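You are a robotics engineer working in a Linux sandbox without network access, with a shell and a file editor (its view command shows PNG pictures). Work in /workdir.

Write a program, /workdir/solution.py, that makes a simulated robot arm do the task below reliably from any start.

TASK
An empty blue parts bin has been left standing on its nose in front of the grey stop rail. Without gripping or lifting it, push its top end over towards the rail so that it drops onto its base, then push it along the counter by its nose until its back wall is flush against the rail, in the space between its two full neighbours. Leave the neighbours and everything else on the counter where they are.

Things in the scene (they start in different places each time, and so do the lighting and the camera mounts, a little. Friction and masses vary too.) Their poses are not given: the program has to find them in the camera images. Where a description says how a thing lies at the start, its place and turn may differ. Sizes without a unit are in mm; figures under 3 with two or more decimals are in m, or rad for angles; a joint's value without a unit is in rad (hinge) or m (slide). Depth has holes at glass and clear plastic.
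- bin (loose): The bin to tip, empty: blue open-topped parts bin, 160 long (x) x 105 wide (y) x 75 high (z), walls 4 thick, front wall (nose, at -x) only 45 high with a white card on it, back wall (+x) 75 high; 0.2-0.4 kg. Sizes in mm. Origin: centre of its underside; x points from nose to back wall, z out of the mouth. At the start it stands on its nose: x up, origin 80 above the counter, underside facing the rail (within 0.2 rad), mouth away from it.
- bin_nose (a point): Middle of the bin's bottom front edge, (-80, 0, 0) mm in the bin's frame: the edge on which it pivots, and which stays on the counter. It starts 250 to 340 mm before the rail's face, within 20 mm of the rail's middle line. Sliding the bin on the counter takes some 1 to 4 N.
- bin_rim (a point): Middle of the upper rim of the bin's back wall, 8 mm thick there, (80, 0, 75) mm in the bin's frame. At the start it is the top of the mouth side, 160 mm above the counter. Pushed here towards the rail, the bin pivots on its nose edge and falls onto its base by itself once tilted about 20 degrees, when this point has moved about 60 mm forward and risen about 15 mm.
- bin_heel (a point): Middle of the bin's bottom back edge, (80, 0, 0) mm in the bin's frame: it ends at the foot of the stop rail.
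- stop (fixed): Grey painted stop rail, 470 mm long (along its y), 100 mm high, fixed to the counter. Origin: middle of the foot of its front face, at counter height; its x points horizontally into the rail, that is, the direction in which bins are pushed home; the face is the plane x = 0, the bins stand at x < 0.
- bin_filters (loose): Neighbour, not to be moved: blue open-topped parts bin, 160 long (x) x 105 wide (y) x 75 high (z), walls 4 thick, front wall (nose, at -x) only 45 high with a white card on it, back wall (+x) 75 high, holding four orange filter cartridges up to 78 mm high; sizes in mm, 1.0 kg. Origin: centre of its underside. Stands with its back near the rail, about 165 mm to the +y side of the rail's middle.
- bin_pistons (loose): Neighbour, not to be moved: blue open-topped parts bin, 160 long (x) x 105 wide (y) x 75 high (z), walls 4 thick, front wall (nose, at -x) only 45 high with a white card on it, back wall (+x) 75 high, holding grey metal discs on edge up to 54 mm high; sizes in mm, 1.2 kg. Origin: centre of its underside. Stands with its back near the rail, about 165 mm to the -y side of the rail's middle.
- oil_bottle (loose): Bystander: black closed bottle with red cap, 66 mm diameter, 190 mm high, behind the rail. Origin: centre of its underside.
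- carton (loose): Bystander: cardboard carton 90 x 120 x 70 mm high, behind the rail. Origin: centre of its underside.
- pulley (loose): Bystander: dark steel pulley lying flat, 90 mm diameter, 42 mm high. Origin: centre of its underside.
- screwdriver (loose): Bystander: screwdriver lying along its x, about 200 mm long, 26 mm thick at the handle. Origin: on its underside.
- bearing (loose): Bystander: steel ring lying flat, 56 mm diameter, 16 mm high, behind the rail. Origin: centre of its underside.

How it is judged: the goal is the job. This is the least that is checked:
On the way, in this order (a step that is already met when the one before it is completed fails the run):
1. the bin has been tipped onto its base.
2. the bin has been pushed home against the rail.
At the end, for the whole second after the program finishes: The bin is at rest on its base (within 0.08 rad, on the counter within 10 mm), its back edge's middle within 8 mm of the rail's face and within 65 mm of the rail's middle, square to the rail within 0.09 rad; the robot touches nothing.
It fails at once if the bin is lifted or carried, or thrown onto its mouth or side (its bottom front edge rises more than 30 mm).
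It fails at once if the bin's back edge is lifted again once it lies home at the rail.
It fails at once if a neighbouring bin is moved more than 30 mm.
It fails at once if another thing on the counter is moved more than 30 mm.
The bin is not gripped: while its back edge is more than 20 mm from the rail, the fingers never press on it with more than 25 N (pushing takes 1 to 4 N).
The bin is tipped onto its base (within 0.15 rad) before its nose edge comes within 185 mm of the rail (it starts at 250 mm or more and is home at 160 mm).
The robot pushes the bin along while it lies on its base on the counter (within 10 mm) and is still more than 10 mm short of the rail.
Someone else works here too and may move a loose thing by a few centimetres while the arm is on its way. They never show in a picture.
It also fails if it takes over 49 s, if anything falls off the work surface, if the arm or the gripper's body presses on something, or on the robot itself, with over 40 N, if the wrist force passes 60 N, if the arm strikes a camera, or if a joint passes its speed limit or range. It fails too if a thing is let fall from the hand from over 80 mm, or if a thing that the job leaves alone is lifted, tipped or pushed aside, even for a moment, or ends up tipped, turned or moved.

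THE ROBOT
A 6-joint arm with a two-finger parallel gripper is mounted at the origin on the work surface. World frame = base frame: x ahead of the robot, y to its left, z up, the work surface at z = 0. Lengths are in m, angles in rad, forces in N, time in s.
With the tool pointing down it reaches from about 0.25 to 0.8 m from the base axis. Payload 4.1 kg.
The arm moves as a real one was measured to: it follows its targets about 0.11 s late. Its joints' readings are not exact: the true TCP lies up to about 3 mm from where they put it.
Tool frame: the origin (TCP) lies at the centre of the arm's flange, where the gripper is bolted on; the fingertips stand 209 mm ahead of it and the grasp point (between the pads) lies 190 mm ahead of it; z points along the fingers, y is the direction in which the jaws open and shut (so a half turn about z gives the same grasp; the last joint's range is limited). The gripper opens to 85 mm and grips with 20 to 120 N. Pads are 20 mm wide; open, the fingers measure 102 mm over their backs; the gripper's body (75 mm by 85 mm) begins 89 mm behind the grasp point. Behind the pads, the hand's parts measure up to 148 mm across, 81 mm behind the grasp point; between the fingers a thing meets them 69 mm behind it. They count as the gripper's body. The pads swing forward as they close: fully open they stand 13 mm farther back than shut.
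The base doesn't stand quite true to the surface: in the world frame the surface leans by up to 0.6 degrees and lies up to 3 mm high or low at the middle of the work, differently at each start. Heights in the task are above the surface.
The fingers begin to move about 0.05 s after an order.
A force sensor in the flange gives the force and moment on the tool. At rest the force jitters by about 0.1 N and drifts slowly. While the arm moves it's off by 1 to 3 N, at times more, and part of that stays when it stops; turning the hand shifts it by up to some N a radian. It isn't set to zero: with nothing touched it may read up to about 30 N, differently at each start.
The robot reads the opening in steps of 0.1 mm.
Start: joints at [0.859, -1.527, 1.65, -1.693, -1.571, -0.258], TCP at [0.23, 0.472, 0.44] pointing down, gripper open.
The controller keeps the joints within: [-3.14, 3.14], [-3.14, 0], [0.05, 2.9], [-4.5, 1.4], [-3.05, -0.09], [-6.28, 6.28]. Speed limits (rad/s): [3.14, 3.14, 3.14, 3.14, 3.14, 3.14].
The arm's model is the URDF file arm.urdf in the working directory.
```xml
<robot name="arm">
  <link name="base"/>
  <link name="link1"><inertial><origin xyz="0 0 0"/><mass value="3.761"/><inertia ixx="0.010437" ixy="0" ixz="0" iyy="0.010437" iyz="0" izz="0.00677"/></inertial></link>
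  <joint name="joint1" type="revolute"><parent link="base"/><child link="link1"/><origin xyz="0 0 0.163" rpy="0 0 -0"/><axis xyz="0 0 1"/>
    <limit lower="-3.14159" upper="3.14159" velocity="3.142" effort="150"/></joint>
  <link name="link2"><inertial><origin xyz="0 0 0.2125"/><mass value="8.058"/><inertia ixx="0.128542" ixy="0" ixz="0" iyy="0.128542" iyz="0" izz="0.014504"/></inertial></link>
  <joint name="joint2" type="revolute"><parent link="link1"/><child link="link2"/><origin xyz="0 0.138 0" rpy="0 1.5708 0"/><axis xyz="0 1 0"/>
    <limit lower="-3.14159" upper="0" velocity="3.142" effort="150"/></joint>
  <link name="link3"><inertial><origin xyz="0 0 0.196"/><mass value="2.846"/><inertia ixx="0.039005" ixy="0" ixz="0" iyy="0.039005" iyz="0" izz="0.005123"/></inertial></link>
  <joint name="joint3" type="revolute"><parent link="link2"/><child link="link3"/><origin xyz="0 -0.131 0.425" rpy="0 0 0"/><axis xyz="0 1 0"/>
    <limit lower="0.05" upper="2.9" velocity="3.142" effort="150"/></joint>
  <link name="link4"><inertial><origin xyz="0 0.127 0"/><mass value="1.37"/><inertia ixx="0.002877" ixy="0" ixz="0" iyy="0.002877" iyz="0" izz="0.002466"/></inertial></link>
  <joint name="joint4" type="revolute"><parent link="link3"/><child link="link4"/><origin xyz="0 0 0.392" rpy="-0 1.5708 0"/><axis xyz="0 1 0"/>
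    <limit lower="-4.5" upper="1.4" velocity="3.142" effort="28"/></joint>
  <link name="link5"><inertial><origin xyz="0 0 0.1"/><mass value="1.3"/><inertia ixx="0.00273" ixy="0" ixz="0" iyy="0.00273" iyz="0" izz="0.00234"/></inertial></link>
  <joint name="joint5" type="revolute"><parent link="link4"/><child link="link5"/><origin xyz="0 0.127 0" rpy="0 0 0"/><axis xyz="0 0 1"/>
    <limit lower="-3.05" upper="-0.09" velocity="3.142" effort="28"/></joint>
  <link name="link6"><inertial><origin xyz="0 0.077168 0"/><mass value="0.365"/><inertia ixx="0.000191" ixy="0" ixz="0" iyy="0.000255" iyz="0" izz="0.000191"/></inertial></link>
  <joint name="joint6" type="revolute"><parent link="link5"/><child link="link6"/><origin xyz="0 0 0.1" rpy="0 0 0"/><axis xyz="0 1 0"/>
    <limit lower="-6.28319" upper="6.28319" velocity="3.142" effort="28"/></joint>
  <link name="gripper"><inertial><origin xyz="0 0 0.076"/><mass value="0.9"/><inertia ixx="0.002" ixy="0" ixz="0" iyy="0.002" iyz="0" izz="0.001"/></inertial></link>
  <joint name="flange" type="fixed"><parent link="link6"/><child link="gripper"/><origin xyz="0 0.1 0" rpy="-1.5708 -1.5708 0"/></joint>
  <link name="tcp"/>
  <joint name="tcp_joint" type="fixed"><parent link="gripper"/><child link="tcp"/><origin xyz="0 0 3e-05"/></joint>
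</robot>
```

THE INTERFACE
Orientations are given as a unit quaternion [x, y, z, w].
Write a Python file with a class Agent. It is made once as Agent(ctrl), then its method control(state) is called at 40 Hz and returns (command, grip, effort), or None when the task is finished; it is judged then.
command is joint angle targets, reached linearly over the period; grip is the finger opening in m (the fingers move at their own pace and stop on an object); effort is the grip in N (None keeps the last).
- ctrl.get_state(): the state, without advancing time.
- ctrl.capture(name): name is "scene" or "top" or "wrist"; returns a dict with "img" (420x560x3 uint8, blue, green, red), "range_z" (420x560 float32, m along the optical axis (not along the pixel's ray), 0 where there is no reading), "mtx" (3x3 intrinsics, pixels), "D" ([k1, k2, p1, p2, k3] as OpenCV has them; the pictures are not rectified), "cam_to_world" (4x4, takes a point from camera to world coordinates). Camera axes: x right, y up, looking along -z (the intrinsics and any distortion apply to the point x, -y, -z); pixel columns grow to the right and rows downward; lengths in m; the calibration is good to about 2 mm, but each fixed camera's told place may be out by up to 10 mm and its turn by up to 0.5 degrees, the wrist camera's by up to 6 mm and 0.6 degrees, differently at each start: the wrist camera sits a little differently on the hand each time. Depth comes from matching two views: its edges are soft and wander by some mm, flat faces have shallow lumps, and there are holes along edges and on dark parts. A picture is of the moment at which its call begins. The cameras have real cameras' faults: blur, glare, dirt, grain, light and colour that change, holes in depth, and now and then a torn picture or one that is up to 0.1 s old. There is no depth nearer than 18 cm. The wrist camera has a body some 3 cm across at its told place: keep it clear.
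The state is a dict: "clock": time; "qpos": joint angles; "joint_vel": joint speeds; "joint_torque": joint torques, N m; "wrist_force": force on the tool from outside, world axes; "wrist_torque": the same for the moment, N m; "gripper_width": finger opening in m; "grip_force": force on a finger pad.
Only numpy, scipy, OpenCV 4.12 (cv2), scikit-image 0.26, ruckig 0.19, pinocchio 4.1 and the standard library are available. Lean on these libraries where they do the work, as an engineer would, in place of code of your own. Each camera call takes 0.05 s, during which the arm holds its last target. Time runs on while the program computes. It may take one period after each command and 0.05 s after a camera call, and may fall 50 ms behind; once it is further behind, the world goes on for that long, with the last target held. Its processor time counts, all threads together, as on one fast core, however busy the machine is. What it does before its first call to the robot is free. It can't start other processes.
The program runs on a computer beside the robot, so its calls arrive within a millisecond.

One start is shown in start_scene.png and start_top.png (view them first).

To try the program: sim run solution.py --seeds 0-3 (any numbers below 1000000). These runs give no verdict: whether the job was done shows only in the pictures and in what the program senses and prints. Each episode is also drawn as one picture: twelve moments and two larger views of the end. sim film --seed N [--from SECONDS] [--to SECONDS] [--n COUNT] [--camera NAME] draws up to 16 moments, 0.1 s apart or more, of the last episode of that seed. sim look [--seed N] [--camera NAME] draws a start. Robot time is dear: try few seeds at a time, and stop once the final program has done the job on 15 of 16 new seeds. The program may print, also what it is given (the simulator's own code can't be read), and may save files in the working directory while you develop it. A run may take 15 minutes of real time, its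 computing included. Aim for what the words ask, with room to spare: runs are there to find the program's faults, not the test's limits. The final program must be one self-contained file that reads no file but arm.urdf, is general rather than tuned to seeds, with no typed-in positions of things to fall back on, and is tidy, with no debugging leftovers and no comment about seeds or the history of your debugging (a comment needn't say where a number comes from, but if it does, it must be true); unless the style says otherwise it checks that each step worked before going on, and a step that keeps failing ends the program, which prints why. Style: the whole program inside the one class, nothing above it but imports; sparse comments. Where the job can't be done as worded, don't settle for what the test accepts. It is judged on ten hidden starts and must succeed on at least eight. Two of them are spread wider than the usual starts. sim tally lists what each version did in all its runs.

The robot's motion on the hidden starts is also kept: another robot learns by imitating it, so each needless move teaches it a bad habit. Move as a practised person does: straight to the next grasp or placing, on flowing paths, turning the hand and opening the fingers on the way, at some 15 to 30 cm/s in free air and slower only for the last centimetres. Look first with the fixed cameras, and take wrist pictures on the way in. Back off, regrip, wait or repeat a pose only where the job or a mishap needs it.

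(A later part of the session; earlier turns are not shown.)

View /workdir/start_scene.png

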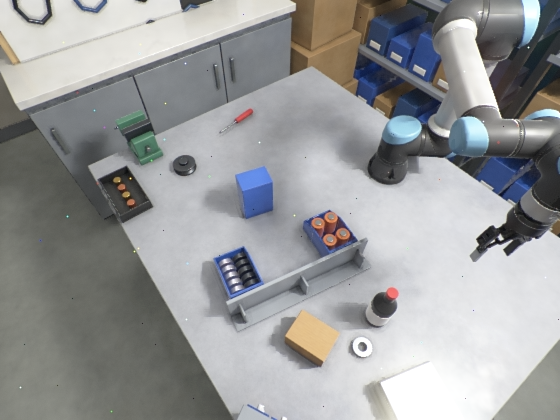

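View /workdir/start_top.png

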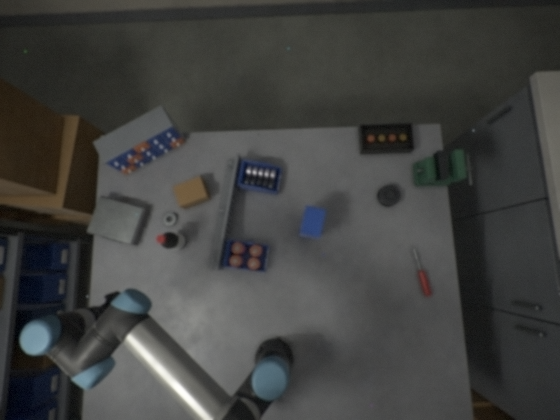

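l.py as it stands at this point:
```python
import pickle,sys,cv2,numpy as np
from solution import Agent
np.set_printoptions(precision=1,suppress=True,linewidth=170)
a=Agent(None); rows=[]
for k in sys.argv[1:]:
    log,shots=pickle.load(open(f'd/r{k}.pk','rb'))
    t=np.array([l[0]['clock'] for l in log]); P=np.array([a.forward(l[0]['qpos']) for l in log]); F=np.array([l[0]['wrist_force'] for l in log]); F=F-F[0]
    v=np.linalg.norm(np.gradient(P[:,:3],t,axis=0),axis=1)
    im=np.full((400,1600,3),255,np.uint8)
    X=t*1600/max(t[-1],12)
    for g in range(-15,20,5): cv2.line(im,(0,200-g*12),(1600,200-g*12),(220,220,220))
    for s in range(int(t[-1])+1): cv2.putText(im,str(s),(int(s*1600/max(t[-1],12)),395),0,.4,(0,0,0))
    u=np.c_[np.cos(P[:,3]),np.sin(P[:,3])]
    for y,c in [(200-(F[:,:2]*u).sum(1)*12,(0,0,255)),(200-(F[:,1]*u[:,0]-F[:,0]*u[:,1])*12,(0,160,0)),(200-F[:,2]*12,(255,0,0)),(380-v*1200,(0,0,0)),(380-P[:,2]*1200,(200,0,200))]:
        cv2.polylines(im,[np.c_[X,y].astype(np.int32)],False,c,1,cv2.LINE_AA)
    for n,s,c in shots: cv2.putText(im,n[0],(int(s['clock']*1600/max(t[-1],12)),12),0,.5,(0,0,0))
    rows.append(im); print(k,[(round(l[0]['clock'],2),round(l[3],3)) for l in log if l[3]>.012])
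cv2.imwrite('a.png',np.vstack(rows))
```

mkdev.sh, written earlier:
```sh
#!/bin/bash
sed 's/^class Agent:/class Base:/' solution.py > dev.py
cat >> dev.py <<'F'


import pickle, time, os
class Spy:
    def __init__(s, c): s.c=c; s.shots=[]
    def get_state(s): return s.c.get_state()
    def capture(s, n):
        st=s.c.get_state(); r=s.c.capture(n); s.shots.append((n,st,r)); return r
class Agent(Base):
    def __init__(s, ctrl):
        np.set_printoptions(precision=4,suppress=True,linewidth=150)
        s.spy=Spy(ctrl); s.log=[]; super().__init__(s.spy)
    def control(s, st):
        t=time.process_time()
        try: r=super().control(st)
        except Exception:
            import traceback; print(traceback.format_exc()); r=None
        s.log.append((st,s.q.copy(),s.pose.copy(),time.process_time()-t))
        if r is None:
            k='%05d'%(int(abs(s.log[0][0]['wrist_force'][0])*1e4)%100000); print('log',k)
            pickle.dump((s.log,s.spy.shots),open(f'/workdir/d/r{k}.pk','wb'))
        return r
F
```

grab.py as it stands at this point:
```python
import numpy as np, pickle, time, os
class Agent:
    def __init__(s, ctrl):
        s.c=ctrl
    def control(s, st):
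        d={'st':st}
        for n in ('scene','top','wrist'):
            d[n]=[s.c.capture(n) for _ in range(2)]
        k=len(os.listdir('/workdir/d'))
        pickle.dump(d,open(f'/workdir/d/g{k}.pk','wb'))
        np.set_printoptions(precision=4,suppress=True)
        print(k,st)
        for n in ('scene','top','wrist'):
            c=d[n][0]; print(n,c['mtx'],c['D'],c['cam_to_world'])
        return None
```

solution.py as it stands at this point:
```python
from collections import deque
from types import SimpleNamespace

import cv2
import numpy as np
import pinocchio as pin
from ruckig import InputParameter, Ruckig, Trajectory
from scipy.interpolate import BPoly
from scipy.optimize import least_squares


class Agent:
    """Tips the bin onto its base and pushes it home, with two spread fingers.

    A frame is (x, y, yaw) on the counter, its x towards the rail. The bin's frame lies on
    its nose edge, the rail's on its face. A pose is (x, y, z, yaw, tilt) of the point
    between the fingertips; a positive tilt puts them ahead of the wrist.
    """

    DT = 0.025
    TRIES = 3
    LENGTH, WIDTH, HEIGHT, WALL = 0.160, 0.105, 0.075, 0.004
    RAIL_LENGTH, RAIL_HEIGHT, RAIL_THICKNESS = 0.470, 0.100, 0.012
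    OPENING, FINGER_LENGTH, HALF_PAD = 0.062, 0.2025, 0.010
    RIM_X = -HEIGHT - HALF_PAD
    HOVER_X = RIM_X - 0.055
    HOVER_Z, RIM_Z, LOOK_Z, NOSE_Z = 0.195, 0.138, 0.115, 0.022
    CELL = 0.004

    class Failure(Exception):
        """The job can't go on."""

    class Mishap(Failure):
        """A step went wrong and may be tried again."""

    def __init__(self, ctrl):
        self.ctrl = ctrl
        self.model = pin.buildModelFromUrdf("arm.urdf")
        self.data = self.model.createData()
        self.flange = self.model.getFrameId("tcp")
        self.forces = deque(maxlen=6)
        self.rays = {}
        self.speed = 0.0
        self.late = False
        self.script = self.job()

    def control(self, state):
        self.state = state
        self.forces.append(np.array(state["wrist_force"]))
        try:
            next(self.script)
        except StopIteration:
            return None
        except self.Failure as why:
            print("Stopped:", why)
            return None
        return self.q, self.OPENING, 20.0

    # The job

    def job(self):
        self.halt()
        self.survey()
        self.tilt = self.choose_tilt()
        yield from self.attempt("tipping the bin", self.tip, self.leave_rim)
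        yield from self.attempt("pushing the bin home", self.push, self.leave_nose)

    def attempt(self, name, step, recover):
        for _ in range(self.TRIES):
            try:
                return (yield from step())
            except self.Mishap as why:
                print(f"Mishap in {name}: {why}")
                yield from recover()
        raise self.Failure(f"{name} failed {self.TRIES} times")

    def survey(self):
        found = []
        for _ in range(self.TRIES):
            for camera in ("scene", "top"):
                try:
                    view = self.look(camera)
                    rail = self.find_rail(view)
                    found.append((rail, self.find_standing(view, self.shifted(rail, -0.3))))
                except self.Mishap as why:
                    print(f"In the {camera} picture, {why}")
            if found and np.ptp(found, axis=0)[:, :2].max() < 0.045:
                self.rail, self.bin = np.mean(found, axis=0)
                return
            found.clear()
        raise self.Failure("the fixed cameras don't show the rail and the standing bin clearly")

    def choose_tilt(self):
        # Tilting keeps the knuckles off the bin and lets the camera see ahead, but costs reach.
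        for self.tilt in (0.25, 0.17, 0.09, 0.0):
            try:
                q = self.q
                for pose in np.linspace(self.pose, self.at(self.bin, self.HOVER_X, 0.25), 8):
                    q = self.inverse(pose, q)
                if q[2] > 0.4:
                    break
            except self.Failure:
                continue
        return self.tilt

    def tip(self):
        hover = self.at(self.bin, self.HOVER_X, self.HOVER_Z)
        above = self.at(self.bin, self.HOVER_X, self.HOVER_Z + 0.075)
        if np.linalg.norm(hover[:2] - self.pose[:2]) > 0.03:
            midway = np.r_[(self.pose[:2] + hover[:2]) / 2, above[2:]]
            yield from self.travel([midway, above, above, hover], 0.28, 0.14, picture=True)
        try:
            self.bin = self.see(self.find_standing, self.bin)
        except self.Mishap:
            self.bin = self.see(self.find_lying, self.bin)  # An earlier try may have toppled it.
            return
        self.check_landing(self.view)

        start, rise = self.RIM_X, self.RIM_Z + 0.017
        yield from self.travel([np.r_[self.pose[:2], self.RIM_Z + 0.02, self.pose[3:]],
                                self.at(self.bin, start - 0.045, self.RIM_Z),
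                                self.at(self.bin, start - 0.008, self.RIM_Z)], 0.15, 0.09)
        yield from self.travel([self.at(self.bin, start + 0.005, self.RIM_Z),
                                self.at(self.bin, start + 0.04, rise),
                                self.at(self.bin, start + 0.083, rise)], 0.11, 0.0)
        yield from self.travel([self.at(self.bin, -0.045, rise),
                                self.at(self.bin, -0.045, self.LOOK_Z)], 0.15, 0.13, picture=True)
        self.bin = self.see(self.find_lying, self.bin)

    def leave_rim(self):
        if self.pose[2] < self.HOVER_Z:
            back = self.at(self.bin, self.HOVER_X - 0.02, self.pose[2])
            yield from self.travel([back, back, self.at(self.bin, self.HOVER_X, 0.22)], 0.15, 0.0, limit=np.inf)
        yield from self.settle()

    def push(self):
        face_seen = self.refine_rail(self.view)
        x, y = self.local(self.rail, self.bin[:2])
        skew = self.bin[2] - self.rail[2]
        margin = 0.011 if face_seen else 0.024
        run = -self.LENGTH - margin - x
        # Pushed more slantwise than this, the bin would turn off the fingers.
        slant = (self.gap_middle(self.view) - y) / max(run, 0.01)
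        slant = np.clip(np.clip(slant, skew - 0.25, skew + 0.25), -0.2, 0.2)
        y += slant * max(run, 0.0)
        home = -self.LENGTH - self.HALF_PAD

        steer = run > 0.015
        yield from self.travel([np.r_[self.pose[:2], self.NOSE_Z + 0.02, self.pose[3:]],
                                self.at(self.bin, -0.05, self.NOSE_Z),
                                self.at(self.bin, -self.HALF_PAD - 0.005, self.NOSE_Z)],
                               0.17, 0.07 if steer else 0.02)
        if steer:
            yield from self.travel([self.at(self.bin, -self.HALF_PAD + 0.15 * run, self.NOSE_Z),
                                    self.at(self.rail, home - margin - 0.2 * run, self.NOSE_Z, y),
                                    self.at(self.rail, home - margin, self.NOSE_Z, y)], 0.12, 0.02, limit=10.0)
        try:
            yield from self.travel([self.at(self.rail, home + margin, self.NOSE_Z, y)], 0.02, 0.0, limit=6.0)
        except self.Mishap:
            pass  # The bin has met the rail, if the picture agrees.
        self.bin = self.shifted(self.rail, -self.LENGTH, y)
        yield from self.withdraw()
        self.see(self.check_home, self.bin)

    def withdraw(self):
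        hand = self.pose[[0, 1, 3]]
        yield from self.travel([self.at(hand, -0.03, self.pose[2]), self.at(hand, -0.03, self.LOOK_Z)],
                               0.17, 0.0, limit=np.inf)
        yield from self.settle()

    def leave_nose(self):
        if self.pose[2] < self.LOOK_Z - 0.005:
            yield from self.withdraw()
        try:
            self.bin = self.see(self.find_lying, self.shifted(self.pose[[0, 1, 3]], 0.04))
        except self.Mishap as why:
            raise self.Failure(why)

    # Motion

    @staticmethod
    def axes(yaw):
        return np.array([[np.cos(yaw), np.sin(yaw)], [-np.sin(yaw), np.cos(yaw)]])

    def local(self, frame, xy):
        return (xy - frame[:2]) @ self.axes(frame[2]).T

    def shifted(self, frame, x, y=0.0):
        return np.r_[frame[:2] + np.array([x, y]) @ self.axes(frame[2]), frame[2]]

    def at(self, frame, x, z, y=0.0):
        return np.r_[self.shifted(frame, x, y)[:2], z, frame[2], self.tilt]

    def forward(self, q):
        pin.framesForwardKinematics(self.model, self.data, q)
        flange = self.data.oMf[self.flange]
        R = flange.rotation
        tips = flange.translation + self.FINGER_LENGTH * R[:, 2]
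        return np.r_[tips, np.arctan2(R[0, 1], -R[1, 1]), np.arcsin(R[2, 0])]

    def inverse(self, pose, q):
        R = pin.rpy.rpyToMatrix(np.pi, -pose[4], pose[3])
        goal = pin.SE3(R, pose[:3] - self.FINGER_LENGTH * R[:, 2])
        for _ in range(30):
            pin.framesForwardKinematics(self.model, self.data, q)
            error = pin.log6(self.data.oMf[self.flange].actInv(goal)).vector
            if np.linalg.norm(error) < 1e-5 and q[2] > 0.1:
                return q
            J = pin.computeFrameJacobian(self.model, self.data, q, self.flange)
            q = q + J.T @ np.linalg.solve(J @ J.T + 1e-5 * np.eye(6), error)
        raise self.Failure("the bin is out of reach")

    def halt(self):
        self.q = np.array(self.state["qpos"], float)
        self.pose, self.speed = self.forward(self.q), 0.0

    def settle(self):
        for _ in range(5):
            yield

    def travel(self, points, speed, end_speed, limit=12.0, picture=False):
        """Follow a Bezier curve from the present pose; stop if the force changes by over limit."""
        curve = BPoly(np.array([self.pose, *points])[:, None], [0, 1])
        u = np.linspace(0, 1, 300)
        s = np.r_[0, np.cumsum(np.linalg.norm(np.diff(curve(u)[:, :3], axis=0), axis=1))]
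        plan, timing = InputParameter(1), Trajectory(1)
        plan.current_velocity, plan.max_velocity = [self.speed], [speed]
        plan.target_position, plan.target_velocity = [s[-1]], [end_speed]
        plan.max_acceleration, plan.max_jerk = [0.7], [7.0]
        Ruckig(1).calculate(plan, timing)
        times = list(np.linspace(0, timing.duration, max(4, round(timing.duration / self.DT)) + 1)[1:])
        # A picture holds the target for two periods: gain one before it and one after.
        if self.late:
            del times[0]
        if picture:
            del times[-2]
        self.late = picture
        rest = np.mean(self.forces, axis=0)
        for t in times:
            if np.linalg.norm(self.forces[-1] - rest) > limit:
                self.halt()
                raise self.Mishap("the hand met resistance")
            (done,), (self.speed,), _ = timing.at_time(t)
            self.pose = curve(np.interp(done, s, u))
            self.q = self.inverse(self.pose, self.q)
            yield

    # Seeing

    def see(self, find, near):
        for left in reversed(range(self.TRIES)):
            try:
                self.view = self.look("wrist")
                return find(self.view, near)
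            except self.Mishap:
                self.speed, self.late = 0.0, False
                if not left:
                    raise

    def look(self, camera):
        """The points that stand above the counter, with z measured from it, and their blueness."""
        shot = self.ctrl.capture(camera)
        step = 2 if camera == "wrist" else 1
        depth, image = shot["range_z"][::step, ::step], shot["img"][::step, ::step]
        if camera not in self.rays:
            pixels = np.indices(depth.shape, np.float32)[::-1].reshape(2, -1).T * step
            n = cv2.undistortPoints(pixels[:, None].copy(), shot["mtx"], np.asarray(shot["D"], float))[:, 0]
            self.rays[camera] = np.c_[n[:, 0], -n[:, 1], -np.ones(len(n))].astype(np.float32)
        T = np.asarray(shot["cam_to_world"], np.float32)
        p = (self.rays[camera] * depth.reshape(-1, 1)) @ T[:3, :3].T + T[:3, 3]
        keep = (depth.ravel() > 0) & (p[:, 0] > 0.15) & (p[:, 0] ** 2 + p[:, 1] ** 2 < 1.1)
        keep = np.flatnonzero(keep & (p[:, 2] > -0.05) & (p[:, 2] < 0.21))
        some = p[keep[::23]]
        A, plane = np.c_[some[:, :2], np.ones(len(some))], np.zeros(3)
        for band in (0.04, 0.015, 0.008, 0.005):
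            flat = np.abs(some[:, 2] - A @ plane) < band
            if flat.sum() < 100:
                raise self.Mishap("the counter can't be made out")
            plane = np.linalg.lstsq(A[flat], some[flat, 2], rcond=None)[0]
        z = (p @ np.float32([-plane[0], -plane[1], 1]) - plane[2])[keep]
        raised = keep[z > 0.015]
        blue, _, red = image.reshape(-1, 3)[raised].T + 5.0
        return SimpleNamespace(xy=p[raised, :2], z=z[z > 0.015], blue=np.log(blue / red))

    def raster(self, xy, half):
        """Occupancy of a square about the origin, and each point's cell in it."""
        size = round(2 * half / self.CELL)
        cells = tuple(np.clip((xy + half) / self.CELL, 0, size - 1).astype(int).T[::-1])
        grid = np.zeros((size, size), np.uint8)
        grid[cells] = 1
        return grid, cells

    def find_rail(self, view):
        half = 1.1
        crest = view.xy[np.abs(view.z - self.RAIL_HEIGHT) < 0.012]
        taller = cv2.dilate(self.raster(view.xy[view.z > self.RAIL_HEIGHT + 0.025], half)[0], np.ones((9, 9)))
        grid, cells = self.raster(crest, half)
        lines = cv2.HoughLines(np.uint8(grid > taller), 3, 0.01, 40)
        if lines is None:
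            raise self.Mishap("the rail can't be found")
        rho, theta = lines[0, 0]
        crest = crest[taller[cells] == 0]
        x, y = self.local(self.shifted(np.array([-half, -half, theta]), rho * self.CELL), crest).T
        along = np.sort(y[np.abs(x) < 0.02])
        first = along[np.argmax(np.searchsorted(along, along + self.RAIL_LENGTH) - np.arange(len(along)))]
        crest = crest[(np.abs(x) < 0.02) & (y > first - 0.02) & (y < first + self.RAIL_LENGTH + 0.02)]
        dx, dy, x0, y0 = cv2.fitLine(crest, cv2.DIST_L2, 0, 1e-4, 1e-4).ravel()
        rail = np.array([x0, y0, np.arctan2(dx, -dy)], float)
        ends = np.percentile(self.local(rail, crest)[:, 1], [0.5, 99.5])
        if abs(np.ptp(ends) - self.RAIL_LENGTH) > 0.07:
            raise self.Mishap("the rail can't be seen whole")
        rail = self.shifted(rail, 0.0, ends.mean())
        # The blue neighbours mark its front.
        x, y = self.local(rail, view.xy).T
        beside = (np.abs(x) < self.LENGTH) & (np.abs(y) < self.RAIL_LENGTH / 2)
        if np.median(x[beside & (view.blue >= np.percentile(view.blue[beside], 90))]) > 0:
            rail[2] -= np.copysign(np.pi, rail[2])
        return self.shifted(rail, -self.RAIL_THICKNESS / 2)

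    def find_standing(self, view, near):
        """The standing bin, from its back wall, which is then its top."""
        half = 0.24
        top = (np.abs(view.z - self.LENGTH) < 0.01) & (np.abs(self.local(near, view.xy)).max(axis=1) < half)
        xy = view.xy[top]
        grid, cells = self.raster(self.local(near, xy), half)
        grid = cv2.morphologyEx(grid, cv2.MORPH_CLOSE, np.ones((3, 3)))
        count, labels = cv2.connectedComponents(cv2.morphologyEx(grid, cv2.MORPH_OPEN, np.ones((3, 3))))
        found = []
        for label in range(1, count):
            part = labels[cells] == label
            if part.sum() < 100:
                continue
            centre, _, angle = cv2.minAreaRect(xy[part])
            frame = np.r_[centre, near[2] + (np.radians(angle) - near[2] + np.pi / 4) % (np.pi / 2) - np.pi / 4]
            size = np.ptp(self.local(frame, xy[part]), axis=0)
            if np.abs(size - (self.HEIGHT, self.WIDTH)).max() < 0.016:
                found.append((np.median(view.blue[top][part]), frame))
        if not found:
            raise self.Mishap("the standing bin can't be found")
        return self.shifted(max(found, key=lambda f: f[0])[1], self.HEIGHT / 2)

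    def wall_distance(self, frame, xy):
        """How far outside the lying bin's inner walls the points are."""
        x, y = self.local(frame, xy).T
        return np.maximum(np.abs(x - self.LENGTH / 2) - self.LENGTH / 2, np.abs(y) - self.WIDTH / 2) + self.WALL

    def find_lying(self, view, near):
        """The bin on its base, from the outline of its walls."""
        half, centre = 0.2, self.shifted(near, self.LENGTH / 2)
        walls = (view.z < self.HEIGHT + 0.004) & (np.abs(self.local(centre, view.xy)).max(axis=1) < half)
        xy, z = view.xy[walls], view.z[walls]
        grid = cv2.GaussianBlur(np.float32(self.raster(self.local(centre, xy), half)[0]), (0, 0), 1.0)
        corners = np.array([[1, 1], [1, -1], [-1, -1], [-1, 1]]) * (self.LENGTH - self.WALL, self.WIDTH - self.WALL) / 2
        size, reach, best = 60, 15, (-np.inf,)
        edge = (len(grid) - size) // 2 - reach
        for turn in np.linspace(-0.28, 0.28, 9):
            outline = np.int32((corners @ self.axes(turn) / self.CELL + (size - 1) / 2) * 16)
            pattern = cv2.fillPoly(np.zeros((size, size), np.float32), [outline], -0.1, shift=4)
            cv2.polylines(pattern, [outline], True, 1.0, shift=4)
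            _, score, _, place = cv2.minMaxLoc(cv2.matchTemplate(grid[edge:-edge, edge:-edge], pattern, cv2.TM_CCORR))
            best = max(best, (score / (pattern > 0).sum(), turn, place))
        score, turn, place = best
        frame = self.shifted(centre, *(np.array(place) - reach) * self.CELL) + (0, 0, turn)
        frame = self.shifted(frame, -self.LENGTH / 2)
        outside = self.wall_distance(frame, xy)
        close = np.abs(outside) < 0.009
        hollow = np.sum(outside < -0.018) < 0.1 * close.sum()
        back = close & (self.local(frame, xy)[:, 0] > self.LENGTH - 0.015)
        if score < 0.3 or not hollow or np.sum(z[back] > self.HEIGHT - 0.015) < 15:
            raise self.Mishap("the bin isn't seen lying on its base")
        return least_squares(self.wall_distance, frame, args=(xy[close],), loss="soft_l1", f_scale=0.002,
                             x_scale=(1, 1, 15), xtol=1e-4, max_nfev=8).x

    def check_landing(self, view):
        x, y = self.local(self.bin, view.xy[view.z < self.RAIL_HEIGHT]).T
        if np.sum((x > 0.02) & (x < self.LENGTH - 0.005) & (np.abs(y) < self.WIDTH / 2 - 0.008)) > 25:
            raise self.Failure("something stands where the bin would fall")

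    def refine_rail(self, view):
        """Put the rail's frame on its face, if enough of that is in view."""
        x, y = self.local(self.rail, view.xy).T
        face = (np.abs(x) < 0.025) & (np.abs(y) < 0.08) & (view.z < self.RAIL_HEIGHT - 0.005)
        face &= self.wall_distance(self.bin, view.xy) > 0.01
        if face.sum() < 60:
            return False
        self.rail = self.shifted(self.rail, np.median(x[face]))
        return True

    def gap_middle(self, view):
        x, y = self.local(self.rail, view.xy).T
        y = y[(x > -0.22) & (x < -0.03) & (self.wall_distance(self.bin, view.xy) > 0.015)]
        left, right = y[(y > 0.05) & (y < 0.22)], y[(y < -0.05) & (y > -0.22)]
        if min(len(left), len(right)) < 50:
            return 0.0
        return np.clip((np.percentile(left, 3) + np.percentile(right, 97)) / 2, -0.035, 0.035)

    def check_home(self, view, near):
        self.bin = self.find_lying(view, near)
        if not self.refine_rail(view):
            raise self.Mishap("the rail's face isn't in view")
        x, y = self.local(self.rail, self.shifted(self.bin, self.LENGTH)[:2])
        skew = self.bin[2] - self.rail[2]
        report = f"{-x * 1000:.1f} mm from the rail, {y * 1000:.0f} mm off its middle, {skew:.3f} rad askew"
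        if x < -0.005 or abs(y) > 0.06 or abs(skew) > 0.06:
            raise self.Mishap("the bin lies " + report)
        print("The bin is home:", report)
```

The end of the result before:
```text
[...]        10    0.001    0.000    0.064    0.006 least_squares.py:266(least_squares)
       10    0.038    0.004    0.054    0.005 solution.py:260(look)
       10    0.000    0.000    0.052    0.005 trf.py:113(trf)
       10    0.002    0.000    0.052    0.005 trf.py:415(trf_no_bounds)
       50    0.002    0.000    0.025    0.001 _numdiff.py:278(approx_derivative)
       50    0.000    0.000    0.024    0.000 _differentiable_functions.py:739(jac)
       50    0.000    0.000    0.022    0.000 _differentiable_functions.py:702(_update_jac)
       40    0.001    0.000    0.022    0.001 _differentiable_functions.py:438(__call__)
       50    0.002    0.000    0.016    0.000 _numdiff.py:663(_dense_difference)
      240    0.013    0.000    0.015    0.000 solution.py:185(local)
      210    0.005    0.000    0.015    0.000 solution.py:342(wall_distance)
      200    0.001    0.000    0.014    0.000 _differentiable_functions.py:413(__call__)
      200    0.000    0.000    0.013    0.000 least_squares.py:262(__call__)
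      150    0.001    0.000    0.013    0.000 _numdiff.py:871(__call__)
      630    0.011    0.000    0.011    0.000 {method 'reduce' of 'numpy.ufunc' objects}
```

```bash
cd /workdir; sed -i 's/self.at(self.rail, home + margin, self.NOSE_Z, y)\]/self.at(self.rail, home + margin + 0.01, self.NOSE_Z, y)]/' solution.py
python - <<'E'
s=open('mkdev.sh').read()
s=s.replace("    def control(s, st):","""    def survey(s):
        super().survey(); print('survey rail',s.rail,'bin',s.local(s.rail,s.bin[:2]),round(s.bin[2]-s.rail[2],3))
    def see(s,f,near):
        r=super().see(f,near)
        if r is not None: print(f.__name__,'t',round(s.state['clock'],2),'moved',s.local(near,r[:2]),round(r[2]-near[2],3),'rel',s.local(s.rail,r[:2]),round(r[2]-s.rail[2],3),'tilt',s.tilt)
        return r
    def refine_rail(s,v):
        r0=s.rail; r=super().refine_rail(v); print('  face',r,s.local(r0,s.rail[:2])[0].round(4),'gap',round(s.gap_middle(v),4)); return r
    def control(s, st):""")
open('mkdev.sh','w').write(s)
E
./mkdev.sh; sim run dev.py --seeds 3-10
```

```text
seed 3: ran (11.8 s)
  peaks (forces smoothed over 0.04 s; joint_speed as a share of its limit): {'wrist_N': 10.62, 'joint_speed': 0.31}
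  printed:
    survey rail [0.6217 0.1242 1.3756] bin [-0.3329 -0.0045] -0.125
    find_standing t 3.6 moved [0.0043 0.004 ] -0.002 rel [-0.3282 -0.001 ] -0.127 tilt 0.25
    find_lying t 5.83 moved [ 0.0054 -0.0022] -0.001 rel [-0.3231 -0.0039] -0.128 tilt 0.25
      face False 0.0 gap 0.0009
      face True 0.0015 gap -0.0013
    The bin is home: 0.6 mm from the rail, 1 mm off its middle, 0.008 rad askew
    log 75535
seed 4: ran (10.75 s)
  peaks (forces smoothed over 0.04 s; joint_speed as a share of its limit): {'wrist_N': 8.92, 'joint_speed': 0.32}
  printed:
    survey rail [0.6076 0.0323 1.2231] bin [-0.2818 -0.0048] -0.107
    find_standing t 3.62 moved [ 0.0009 -0.005 ] -0.002 rel [-0.2814 -0.0098] -0.109 tilt 0.25
    find_lying t 5.85 moved [ 0.0056 -0.0005] 0.004 rel [-0.2758 -0.011 ] -0.105 tilt 0.25
      face True 0.0013 gap -0.001
      face True 0.0006 gap -0.0028
    The bin is home: 0.7 mm from the rail, -0 mm off its middle, 0.008 rad askew
    log 87965
seed 5: ran (11.6 s)
  peaks (forces smoothed over 0.04 s; joint_speed as a share of its limit): {'wrist_N': 10.22, 'joint_speed': 0.33}
  printed:
    survey rail [0.5971 0.1209 1.2876] bin [-0.3361 -0.0078] -0.256
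    find_standing t 3.48 moved [0.0048 0.0037] 0.086 rel [-0.3305 -0.0055] -0.17 tilt 0.25
    find_lying t 5.7 moved [0.0061 0.0003] -0.006 rel [-0.3245 -0.0062] -0.177 tilt 0.25
      face False 0.0 gap 0.0052
      face True 0.0046 gap 0.0047
    The bin is home: 0.4 mm from the rail, 3 mm off its middle, -0.001 rad askew
    log 36810
seed 6: ran (10.37 s, 0.05 s of it while the program computed)
  peaks (forces smoothed over 0.04 s; joint_speed as a share of its limit): {'wrist_N': 9.26, 'joint_speed': 0.3}
  printed:
    survey rail [0.6251 0.1316 1.3189] bin [-0.2499  0.0061] -0.064
    find_standing t 3.35 moved [-0.0045  0.0015] 0.002 rel [-0.2544  0.0078] -0.062 tilt 0.25
    find_lying t 5.55 moved [0.0057 0.0005] 0.002 rel [-0.2487  0.008 ] -0.06 tilt 0.25
      face True -0.0042 gap 0.0046
      face True 0.0004 gap 0.0028
    The bin is home: 0.2 mm from the rail, 5 mm off its middle, 0.006 rad askew
    log 83773
seed 7: ran (11.22 s, 0.05 s of it while the program computed)
  peaks (forces smoothed over 0.04 s; joint_speed as a share of its limit): {'wrist_N': 9.02, 'joint_speed': 0.36}
  printed:
    survey rail [0.5509 0.0032 1.4629] bin [-0.2933  0.0159] 0.073
    find_standing t 3.92 moved [-0.0057  0.0005] 0.037 rel [-0.299  0.016] 0.11 tilt 0.25
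    find_lying t 6.12 moved [ 0.0062 -0.0027] 0.006 rel [-0.2925  0.014 ] 0.115 tilt 0.25
      face True -0.0043 gap 0.0031
      face True -0.0002 gap 0.0004
    The bin is home: 0.9 mm from the rail, 5 mm off its middle, 0.006 rad askew
    log 44756
seed 8: ran (10.2 s, 0.07 s of it while the program computed)
  peaks (forces smoothed over 0.04 s; joint_speed as a share of its limit): {'wrist_N': 7.85, 'joint_speed': 0.29}
  printed:
    survey rail [0.6634 0.2725 1.4365] bin [-0.2609 -0.0017] -0.02
    find_standing t 3.15 moved [-0.0016  0.0065] -0.027 rel [-0.2623  0.0048] -0.047 tilt 0.25
    find_lying t 5.35 moved [ 0.0055 -0.0009] -0.005 rel [-0.2569  0.0037] -0.052 tilt 0.25
      face True -0.0008 gap 0.0077
      face True -0.0001 gap 0.0069
    The bin is home: 0.8 mm from the rail, 7 mm off its middle, -0.003 rad askew
    log 03210
seed 9: ran (10.72 s, 0.07 s of it while the program computed)
  peaks (forces smoothed over 0.04 s; joint_speed as a share of its limit): {'wrist_N': 7.52, 'joint_speed': 0.32}
  printed:
    survey rail [0.667  0.117  1.4329] bin [-0.2739  0.0126] 0.122
    find_standing t 3.67 moved [-0.0076  0.0057] 0.073 rel [-0.2822  0.0174] 0.195 tilt 0.25
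    find_lying t 5.85 moved [ 0.0052 -0.0011] -0.008 rel [-0.2768  0.0173] 0.187 tilt 0.25
      face True -0.0075 gap 0.0029
      face True -0.0001 gap 0.0013
    The bin is home: 0.6 mm from the rail, 13 mm off its middle, 0.007 rad askew
    log 83380
seed 10: ran (11.48 s, 0.21 s of it while the program computed)
  peaks (forces smoothed over 0.04 s; joint_speed as a share of its limit): {'wrist_N': 8.36, 'joint_speed': 0.33}
  printed:
    survey rail [ 0.6112 -0.0004  1.2425] bin [-0.2911 -0.0137] 0.07
    find_standing t 4.06 moved [-0.0111  0.0056] 0.09 rel [-0.3026 -0.0089] 0.159 tilt 0.25
    find_lying t 6.23 moved [ 0.0058 -0.0001] 0.003 rel [-0.2968 -0.0081] 0.163 tilt 0.25
      face True -0.0095 gap 0.0117
      face True 0.0018 gap 0.0101
    The bin is home: 1.6 mm from the rail, 12 mm off its middle, 0.005 rad askew
    log 53645
seed 3 drawn, picture: /workdir/pics/film_17_3.png
seed 4 drawn, picture: /workdir/pics/film_17_4.png
seed 5 drawn, picture: /workdir/pics/film_17_5.png
seed 6 drawn, picture: /workdir/pics/film_17_6.png
seed 7 drawn, picture: /workdir/pics/film_17_7.png
seed 8 drawn, picture: /workdir/pics/film_17_8.png
seed 9 drawn, picture: /workdir/pics/film_17_9.png
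seed 10 drawn, picture: /workdir/pics/film_17_10.png
8 run
```

```bash
cd /workdir; python l.py 83380 53645 36810 83773; sim film --seed 9 --from 3.5 --to 9.3 --n 16 --camera wrist; cat > e.py <<'E'
import pickle,sys,cv2,numpy as np
T=[]
for k in sys.argv[1:]:
    log,shots=pickle.load(open(f'd/r{k}.pk','rb'))
    W=[c for n,s,c in shots if n=='wrist']
    T.append(np.vstack([W[-2]['img'][:260,60:520],W[-1]['img'][:260,60:520]]))
cv2.imwrite('b.png',np.vstack([np.hstack(T[i:i+4]) for i in range(0,len(T),4)]))
E
python e.py 75535 87965 36810 83773 44756 03210 83380 53645
```

View /workdir/a.png

View /workdir/b.png

```text
83380 [(0.0, 0.759), (3.67, 0.151), (5.85, 0.065), (9.38, 0.109)]
53645 [(0.0, 1.279), (4.06, 0.02), (6.23, 0.102), (10.13, 0.092)]
36810 [(0.0, 0.414), (3.48, 0.022), (5.7, 0.107), (10.25, 0.056)]
83773 [(0.0, 0.416), (3.35, 0.032), (5.55, 0.105), (9.03, 0.099)]
picture: /workdir/pics/part_0_9.png
```

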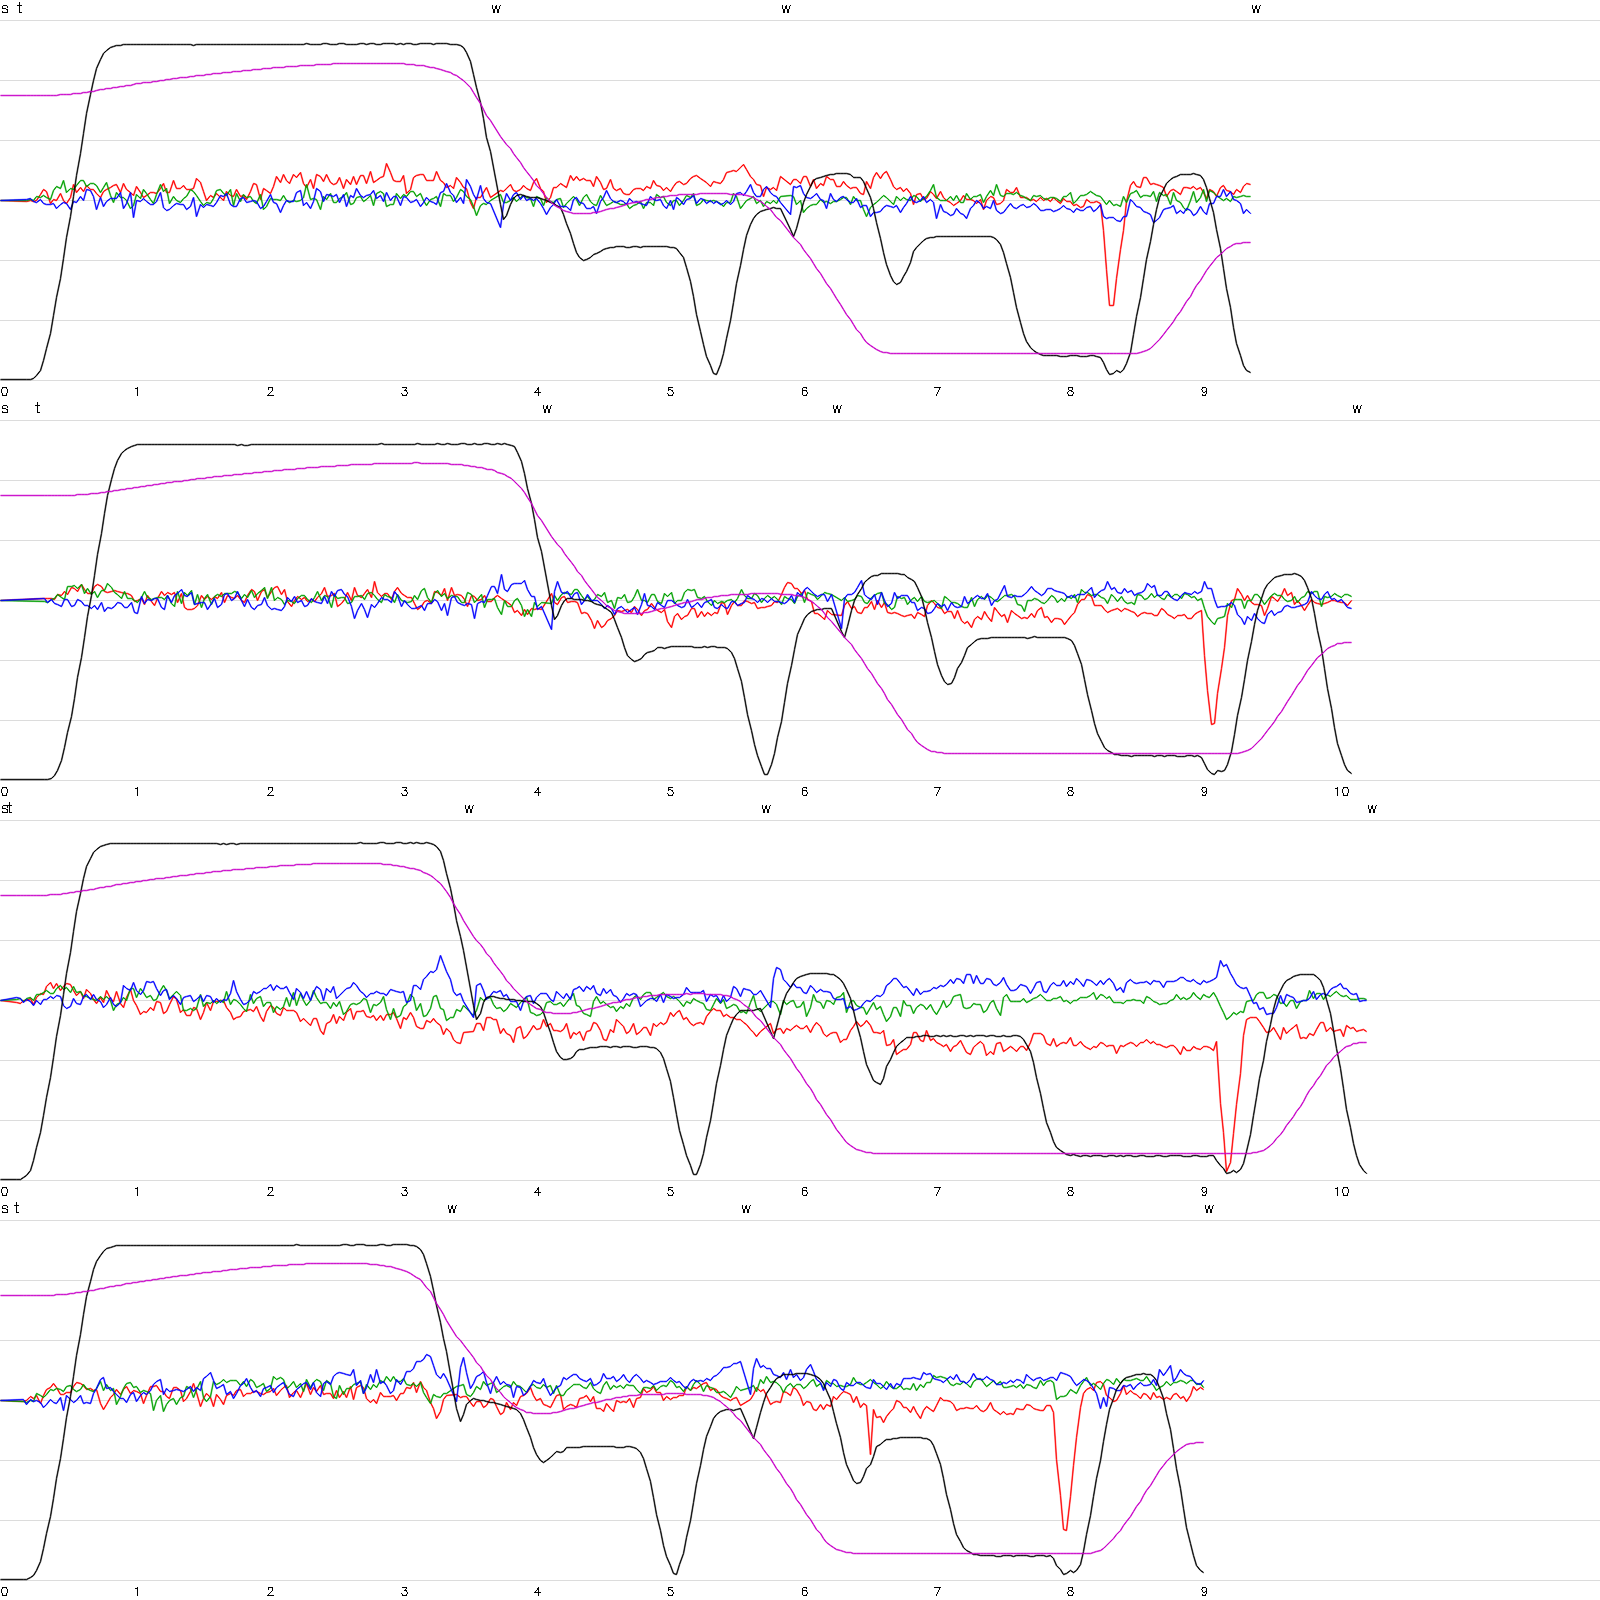

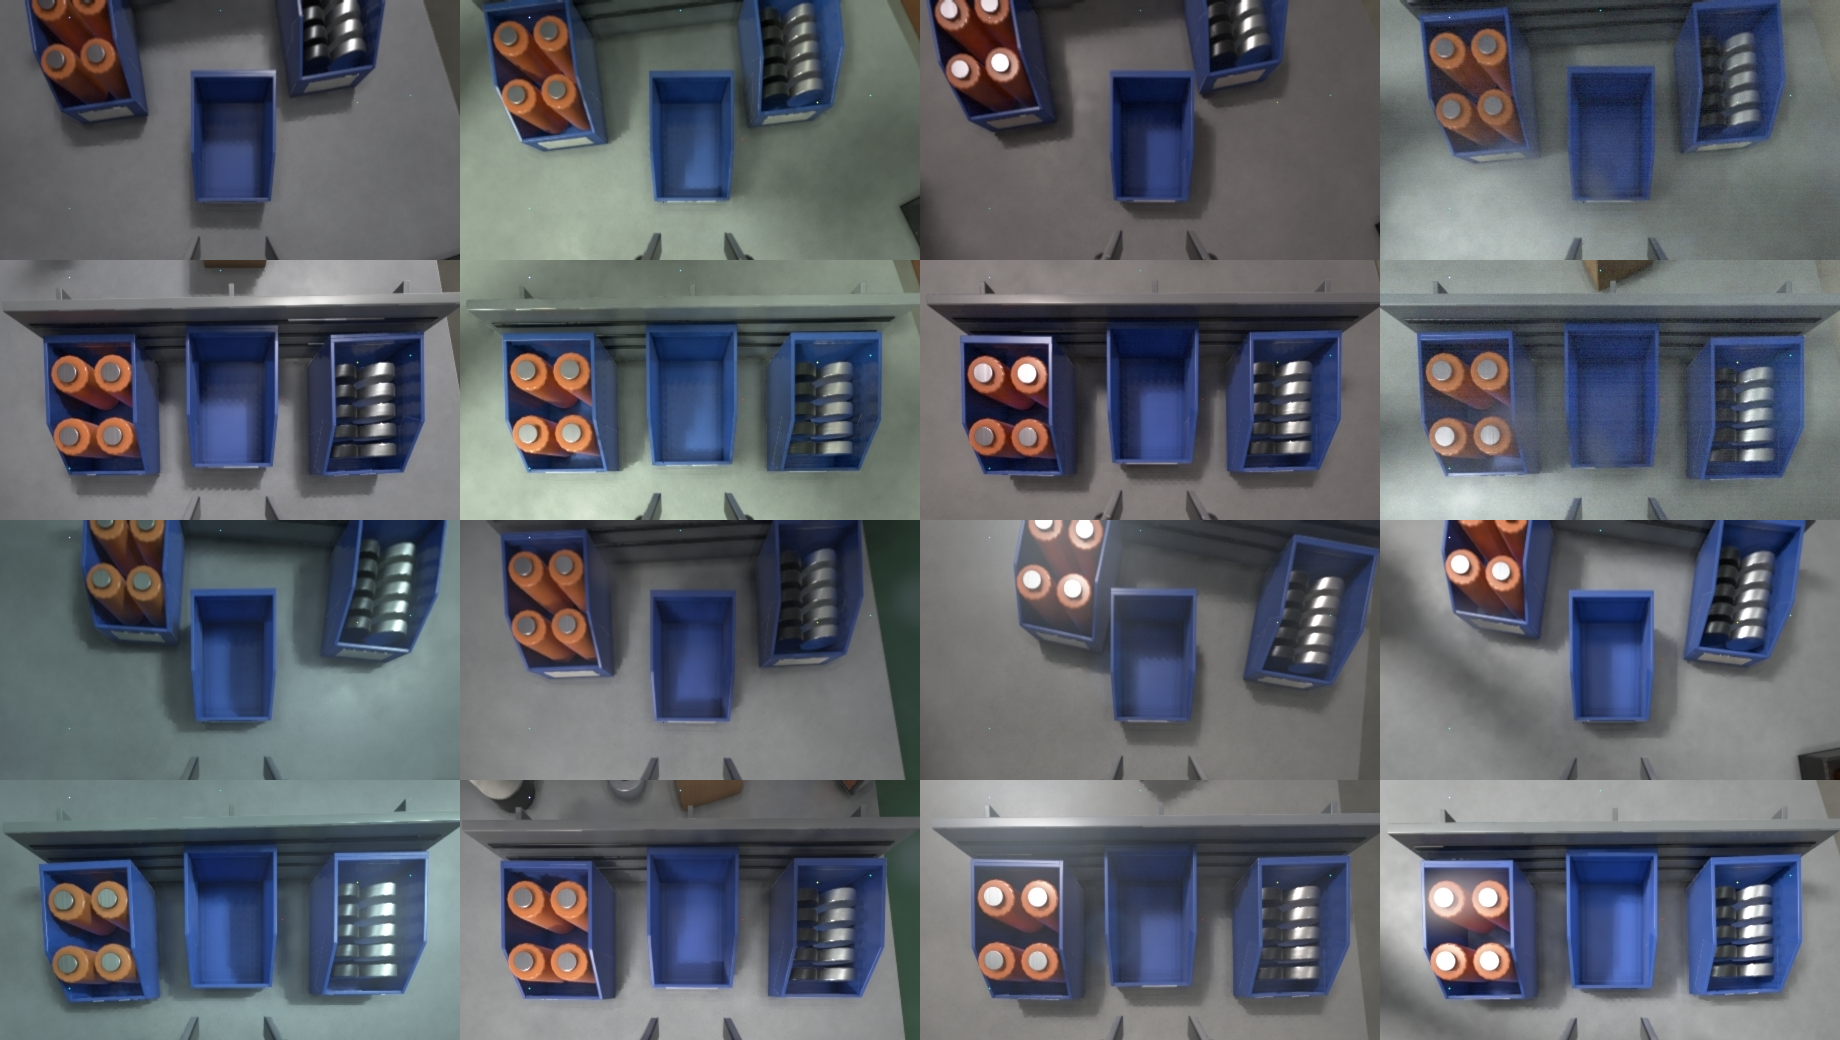

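View /workdir/pics/part_0_9.png

```bash
cd /workdir; mk(){ sed 's/^class Agent(Base):/class Dev(Base):/' dev.py > $1; cat >> $1; }
mk f1.py <<'E'
class Agent(Dev):
    # survey 4 cm out (bin moved towards the hand and aside); first push stops short
    def survey(s):
        super().survey(); s.bin=s.shifted(s.bin,0.035,0.03); s.n=0
    def refine_rail(s,v):
        r=super().refine_rail(v); s.n+=1
        if s.n==1: s.rail=s.shifted(s.rail,-0.035); return True
        return r
E
mk f2.py <<'E'
class Agent(Dev):
    # bin moved away by 4 cm after the last picture: first stroke too short
    n=0
    def see(s,f,near):
        r=super().see(f,near)
        if f.__name__=='find_standing':
            s.n+=1
            if s.n==1: r=s.shifted(r,-0.04)
        return r
E
mk f3.py <<'E'
class Agent(Dev):
    # bin moved sideways and towards the hand after the last picture
    n=0
    def see(s,f,near):
        r=super().see(f,near)
        if f.__name__=='find_standing':
            s.n+=1
            if s.n==1: r=s.shifted(r,0.025,0.03)
        return r
    def check_landing(s,v): pass
E
sim run f1.py --seeds 11; sim run f2.py --seeds 12; sim run f3.py --seeds 13
```

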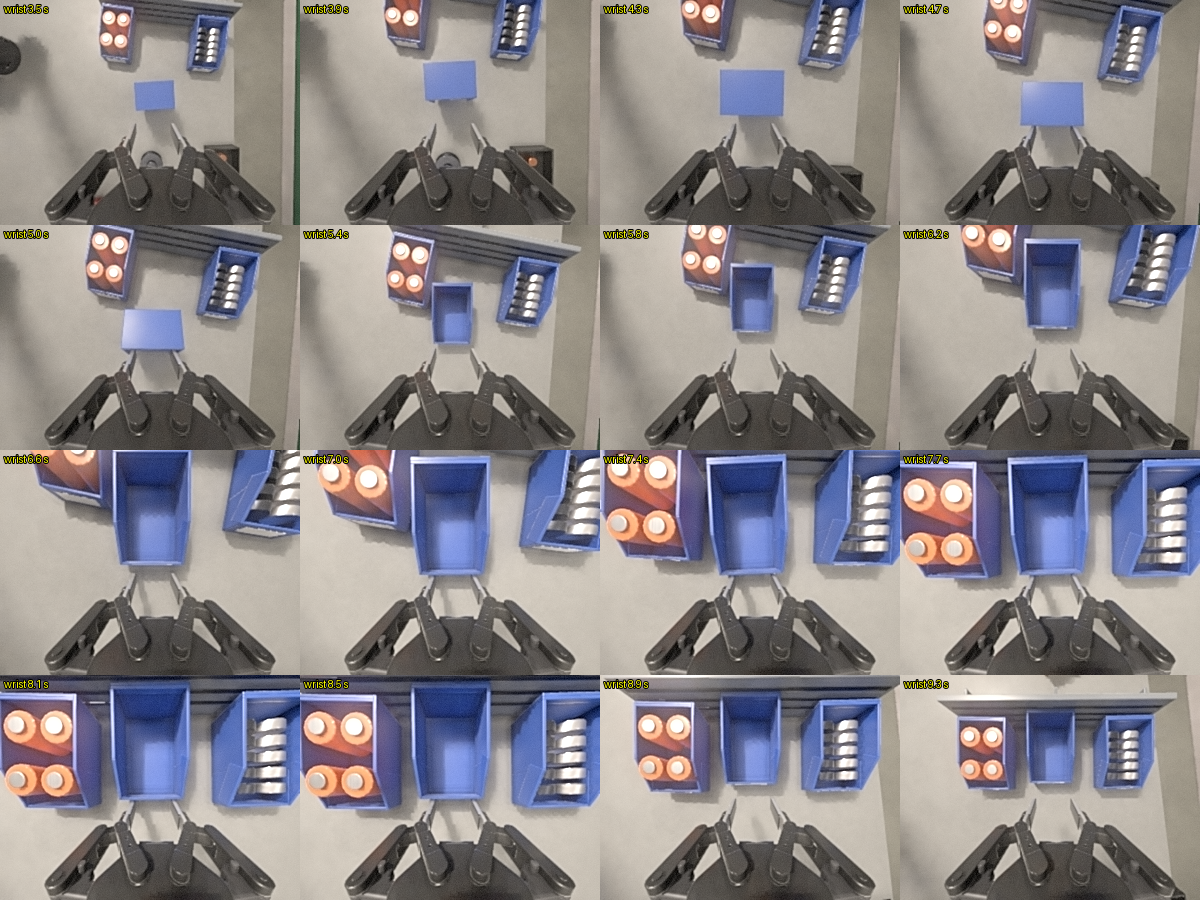

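```text
seed 11: ran (17.85 s)
  peaks (forces smoothed over 0.04 s; joint_speed as a share of its limit): {'wrist_N': 1.89, 'joint_speed': 0.39}
  printed:
    survey rail [0.5403 0.1003 1.2144] bin [-0.3238  0.0148] -0.143
    find_standing t 3.25 moved [-0.036  -0.0386] 0.004 rel [-0.326   0.0065] -0.139 tilt 0.25
    find_lying t 5.47 moved [0.0054 0.0002] -0.002 rel [-0.3206  0.006 ] -0.142 tilt 0.25
      face False 0.0 gap -0.0107
      face False 0.0 gap -0.0126
      face False 0.0 gap -0.0125
      face False 0.0 gap -0.0126
    Mishap in pushing the bin home: the rail's face isn't in view
    find_lying t 10.12 moved [-0.0054  0.0002] -0.001 rel [-0.1444 -0.0105] -0.001 tilt 0.25
      face False 0.0 gap -0.0126
      face False 0.0 gap -0.0126
      face False 0.0 gap -0.0128
      face False 0.0 gap -0.0126
    Mishap in pushing the bin home: the rail's face isn't in view
    find_lying t 13.57 moved [-0.0049  0.    ] -0.002 rel [-0.1309 -0.0104] -0.002 tilt 0.25
      face False 0.0 gap -0.0127
      face False 0.0 gap -0.0126
      face False 0.0 gap -0.0127
      face False 0.0 gap -0.0128
    Mishap in pushing the bin home: the rail's face isn't in view
    find_lying t 16.35 moved [-0.0047  0.0001] -0.003 rel [-0.1307 -0.0103] -0.003 tilt 0.25
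    Stopped: pushing the bin home failed 3 times
    log 25072
seed 11 drawn, picture: /workdir/pics/film_18_11.png
1 run
seed 12: ran (15.5 s)
  peaks (forces smoothed over 0.04 s; joint_speed as a share of its limit): {'wrist_N': 8.29, 'joint_speed': 0.29}
  printed:
    survey rail [0.6539 0.1823 1.2493] bin [-0.3075 -0.0133] -0.162
    find_standing t 3.27 moved [-0.0043  0.0028] 0.029 rel [-0.3114 -0.0098] -0.133 tilt 0.25
    Mishap in tipping the bin: the bin isn't seen lying on its base
    find_standing t 7.3 moved [0.0396 0.0013] 0.003 rel [-0.3116 -0.0085] -0.13 tilt 0.25
    find_lying t 10.03 moved [ 0.0041 -0.0027] -0.005 rel [-0.3079 -0.0117] -0.135 tilt 0.25
      face False 0.0 gap 0.003
      face True -0.0049 gap 0.0013
    The bin is home: 0.8 mm from the rail, 2 mm off its middle, 0.002 rad askew
    log 65233
seed 12 drawn, picture: /workdir/pics/film_19_12.png
1 run
seed 13: ran (11.15 s)
  peaks (forces smoothed over 0.04 s; joint_speed as a share of its limit): {'wrist_N': 9.79, 'joint_speed': 0.31}
  printed:
    survey rail [0.6359 0.2036 1.28  ] bin [-0.3304  0.0224] -0.208
    find_standing t 3.17 moved [-0.0064 -0.0051] 0.037 rel [-0.3377  0.0187] -0.171 tilt 0.25
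    find_lying t 5.47 moved [-0.0186 -0.0305] -0.022 rel [-0.3315  0.0171] -0.193 tilt 0.25
      face False 0.0 gap 0.0045
      face True -0.0057 gap 0.0027
    The bin is home: 0.3 mm from the rail, 4 mm off its middle, 0.000 rad askew
    log 40030
seed 13 drawn, picture: /workdir/pics/film_20_13.png
1 run
```

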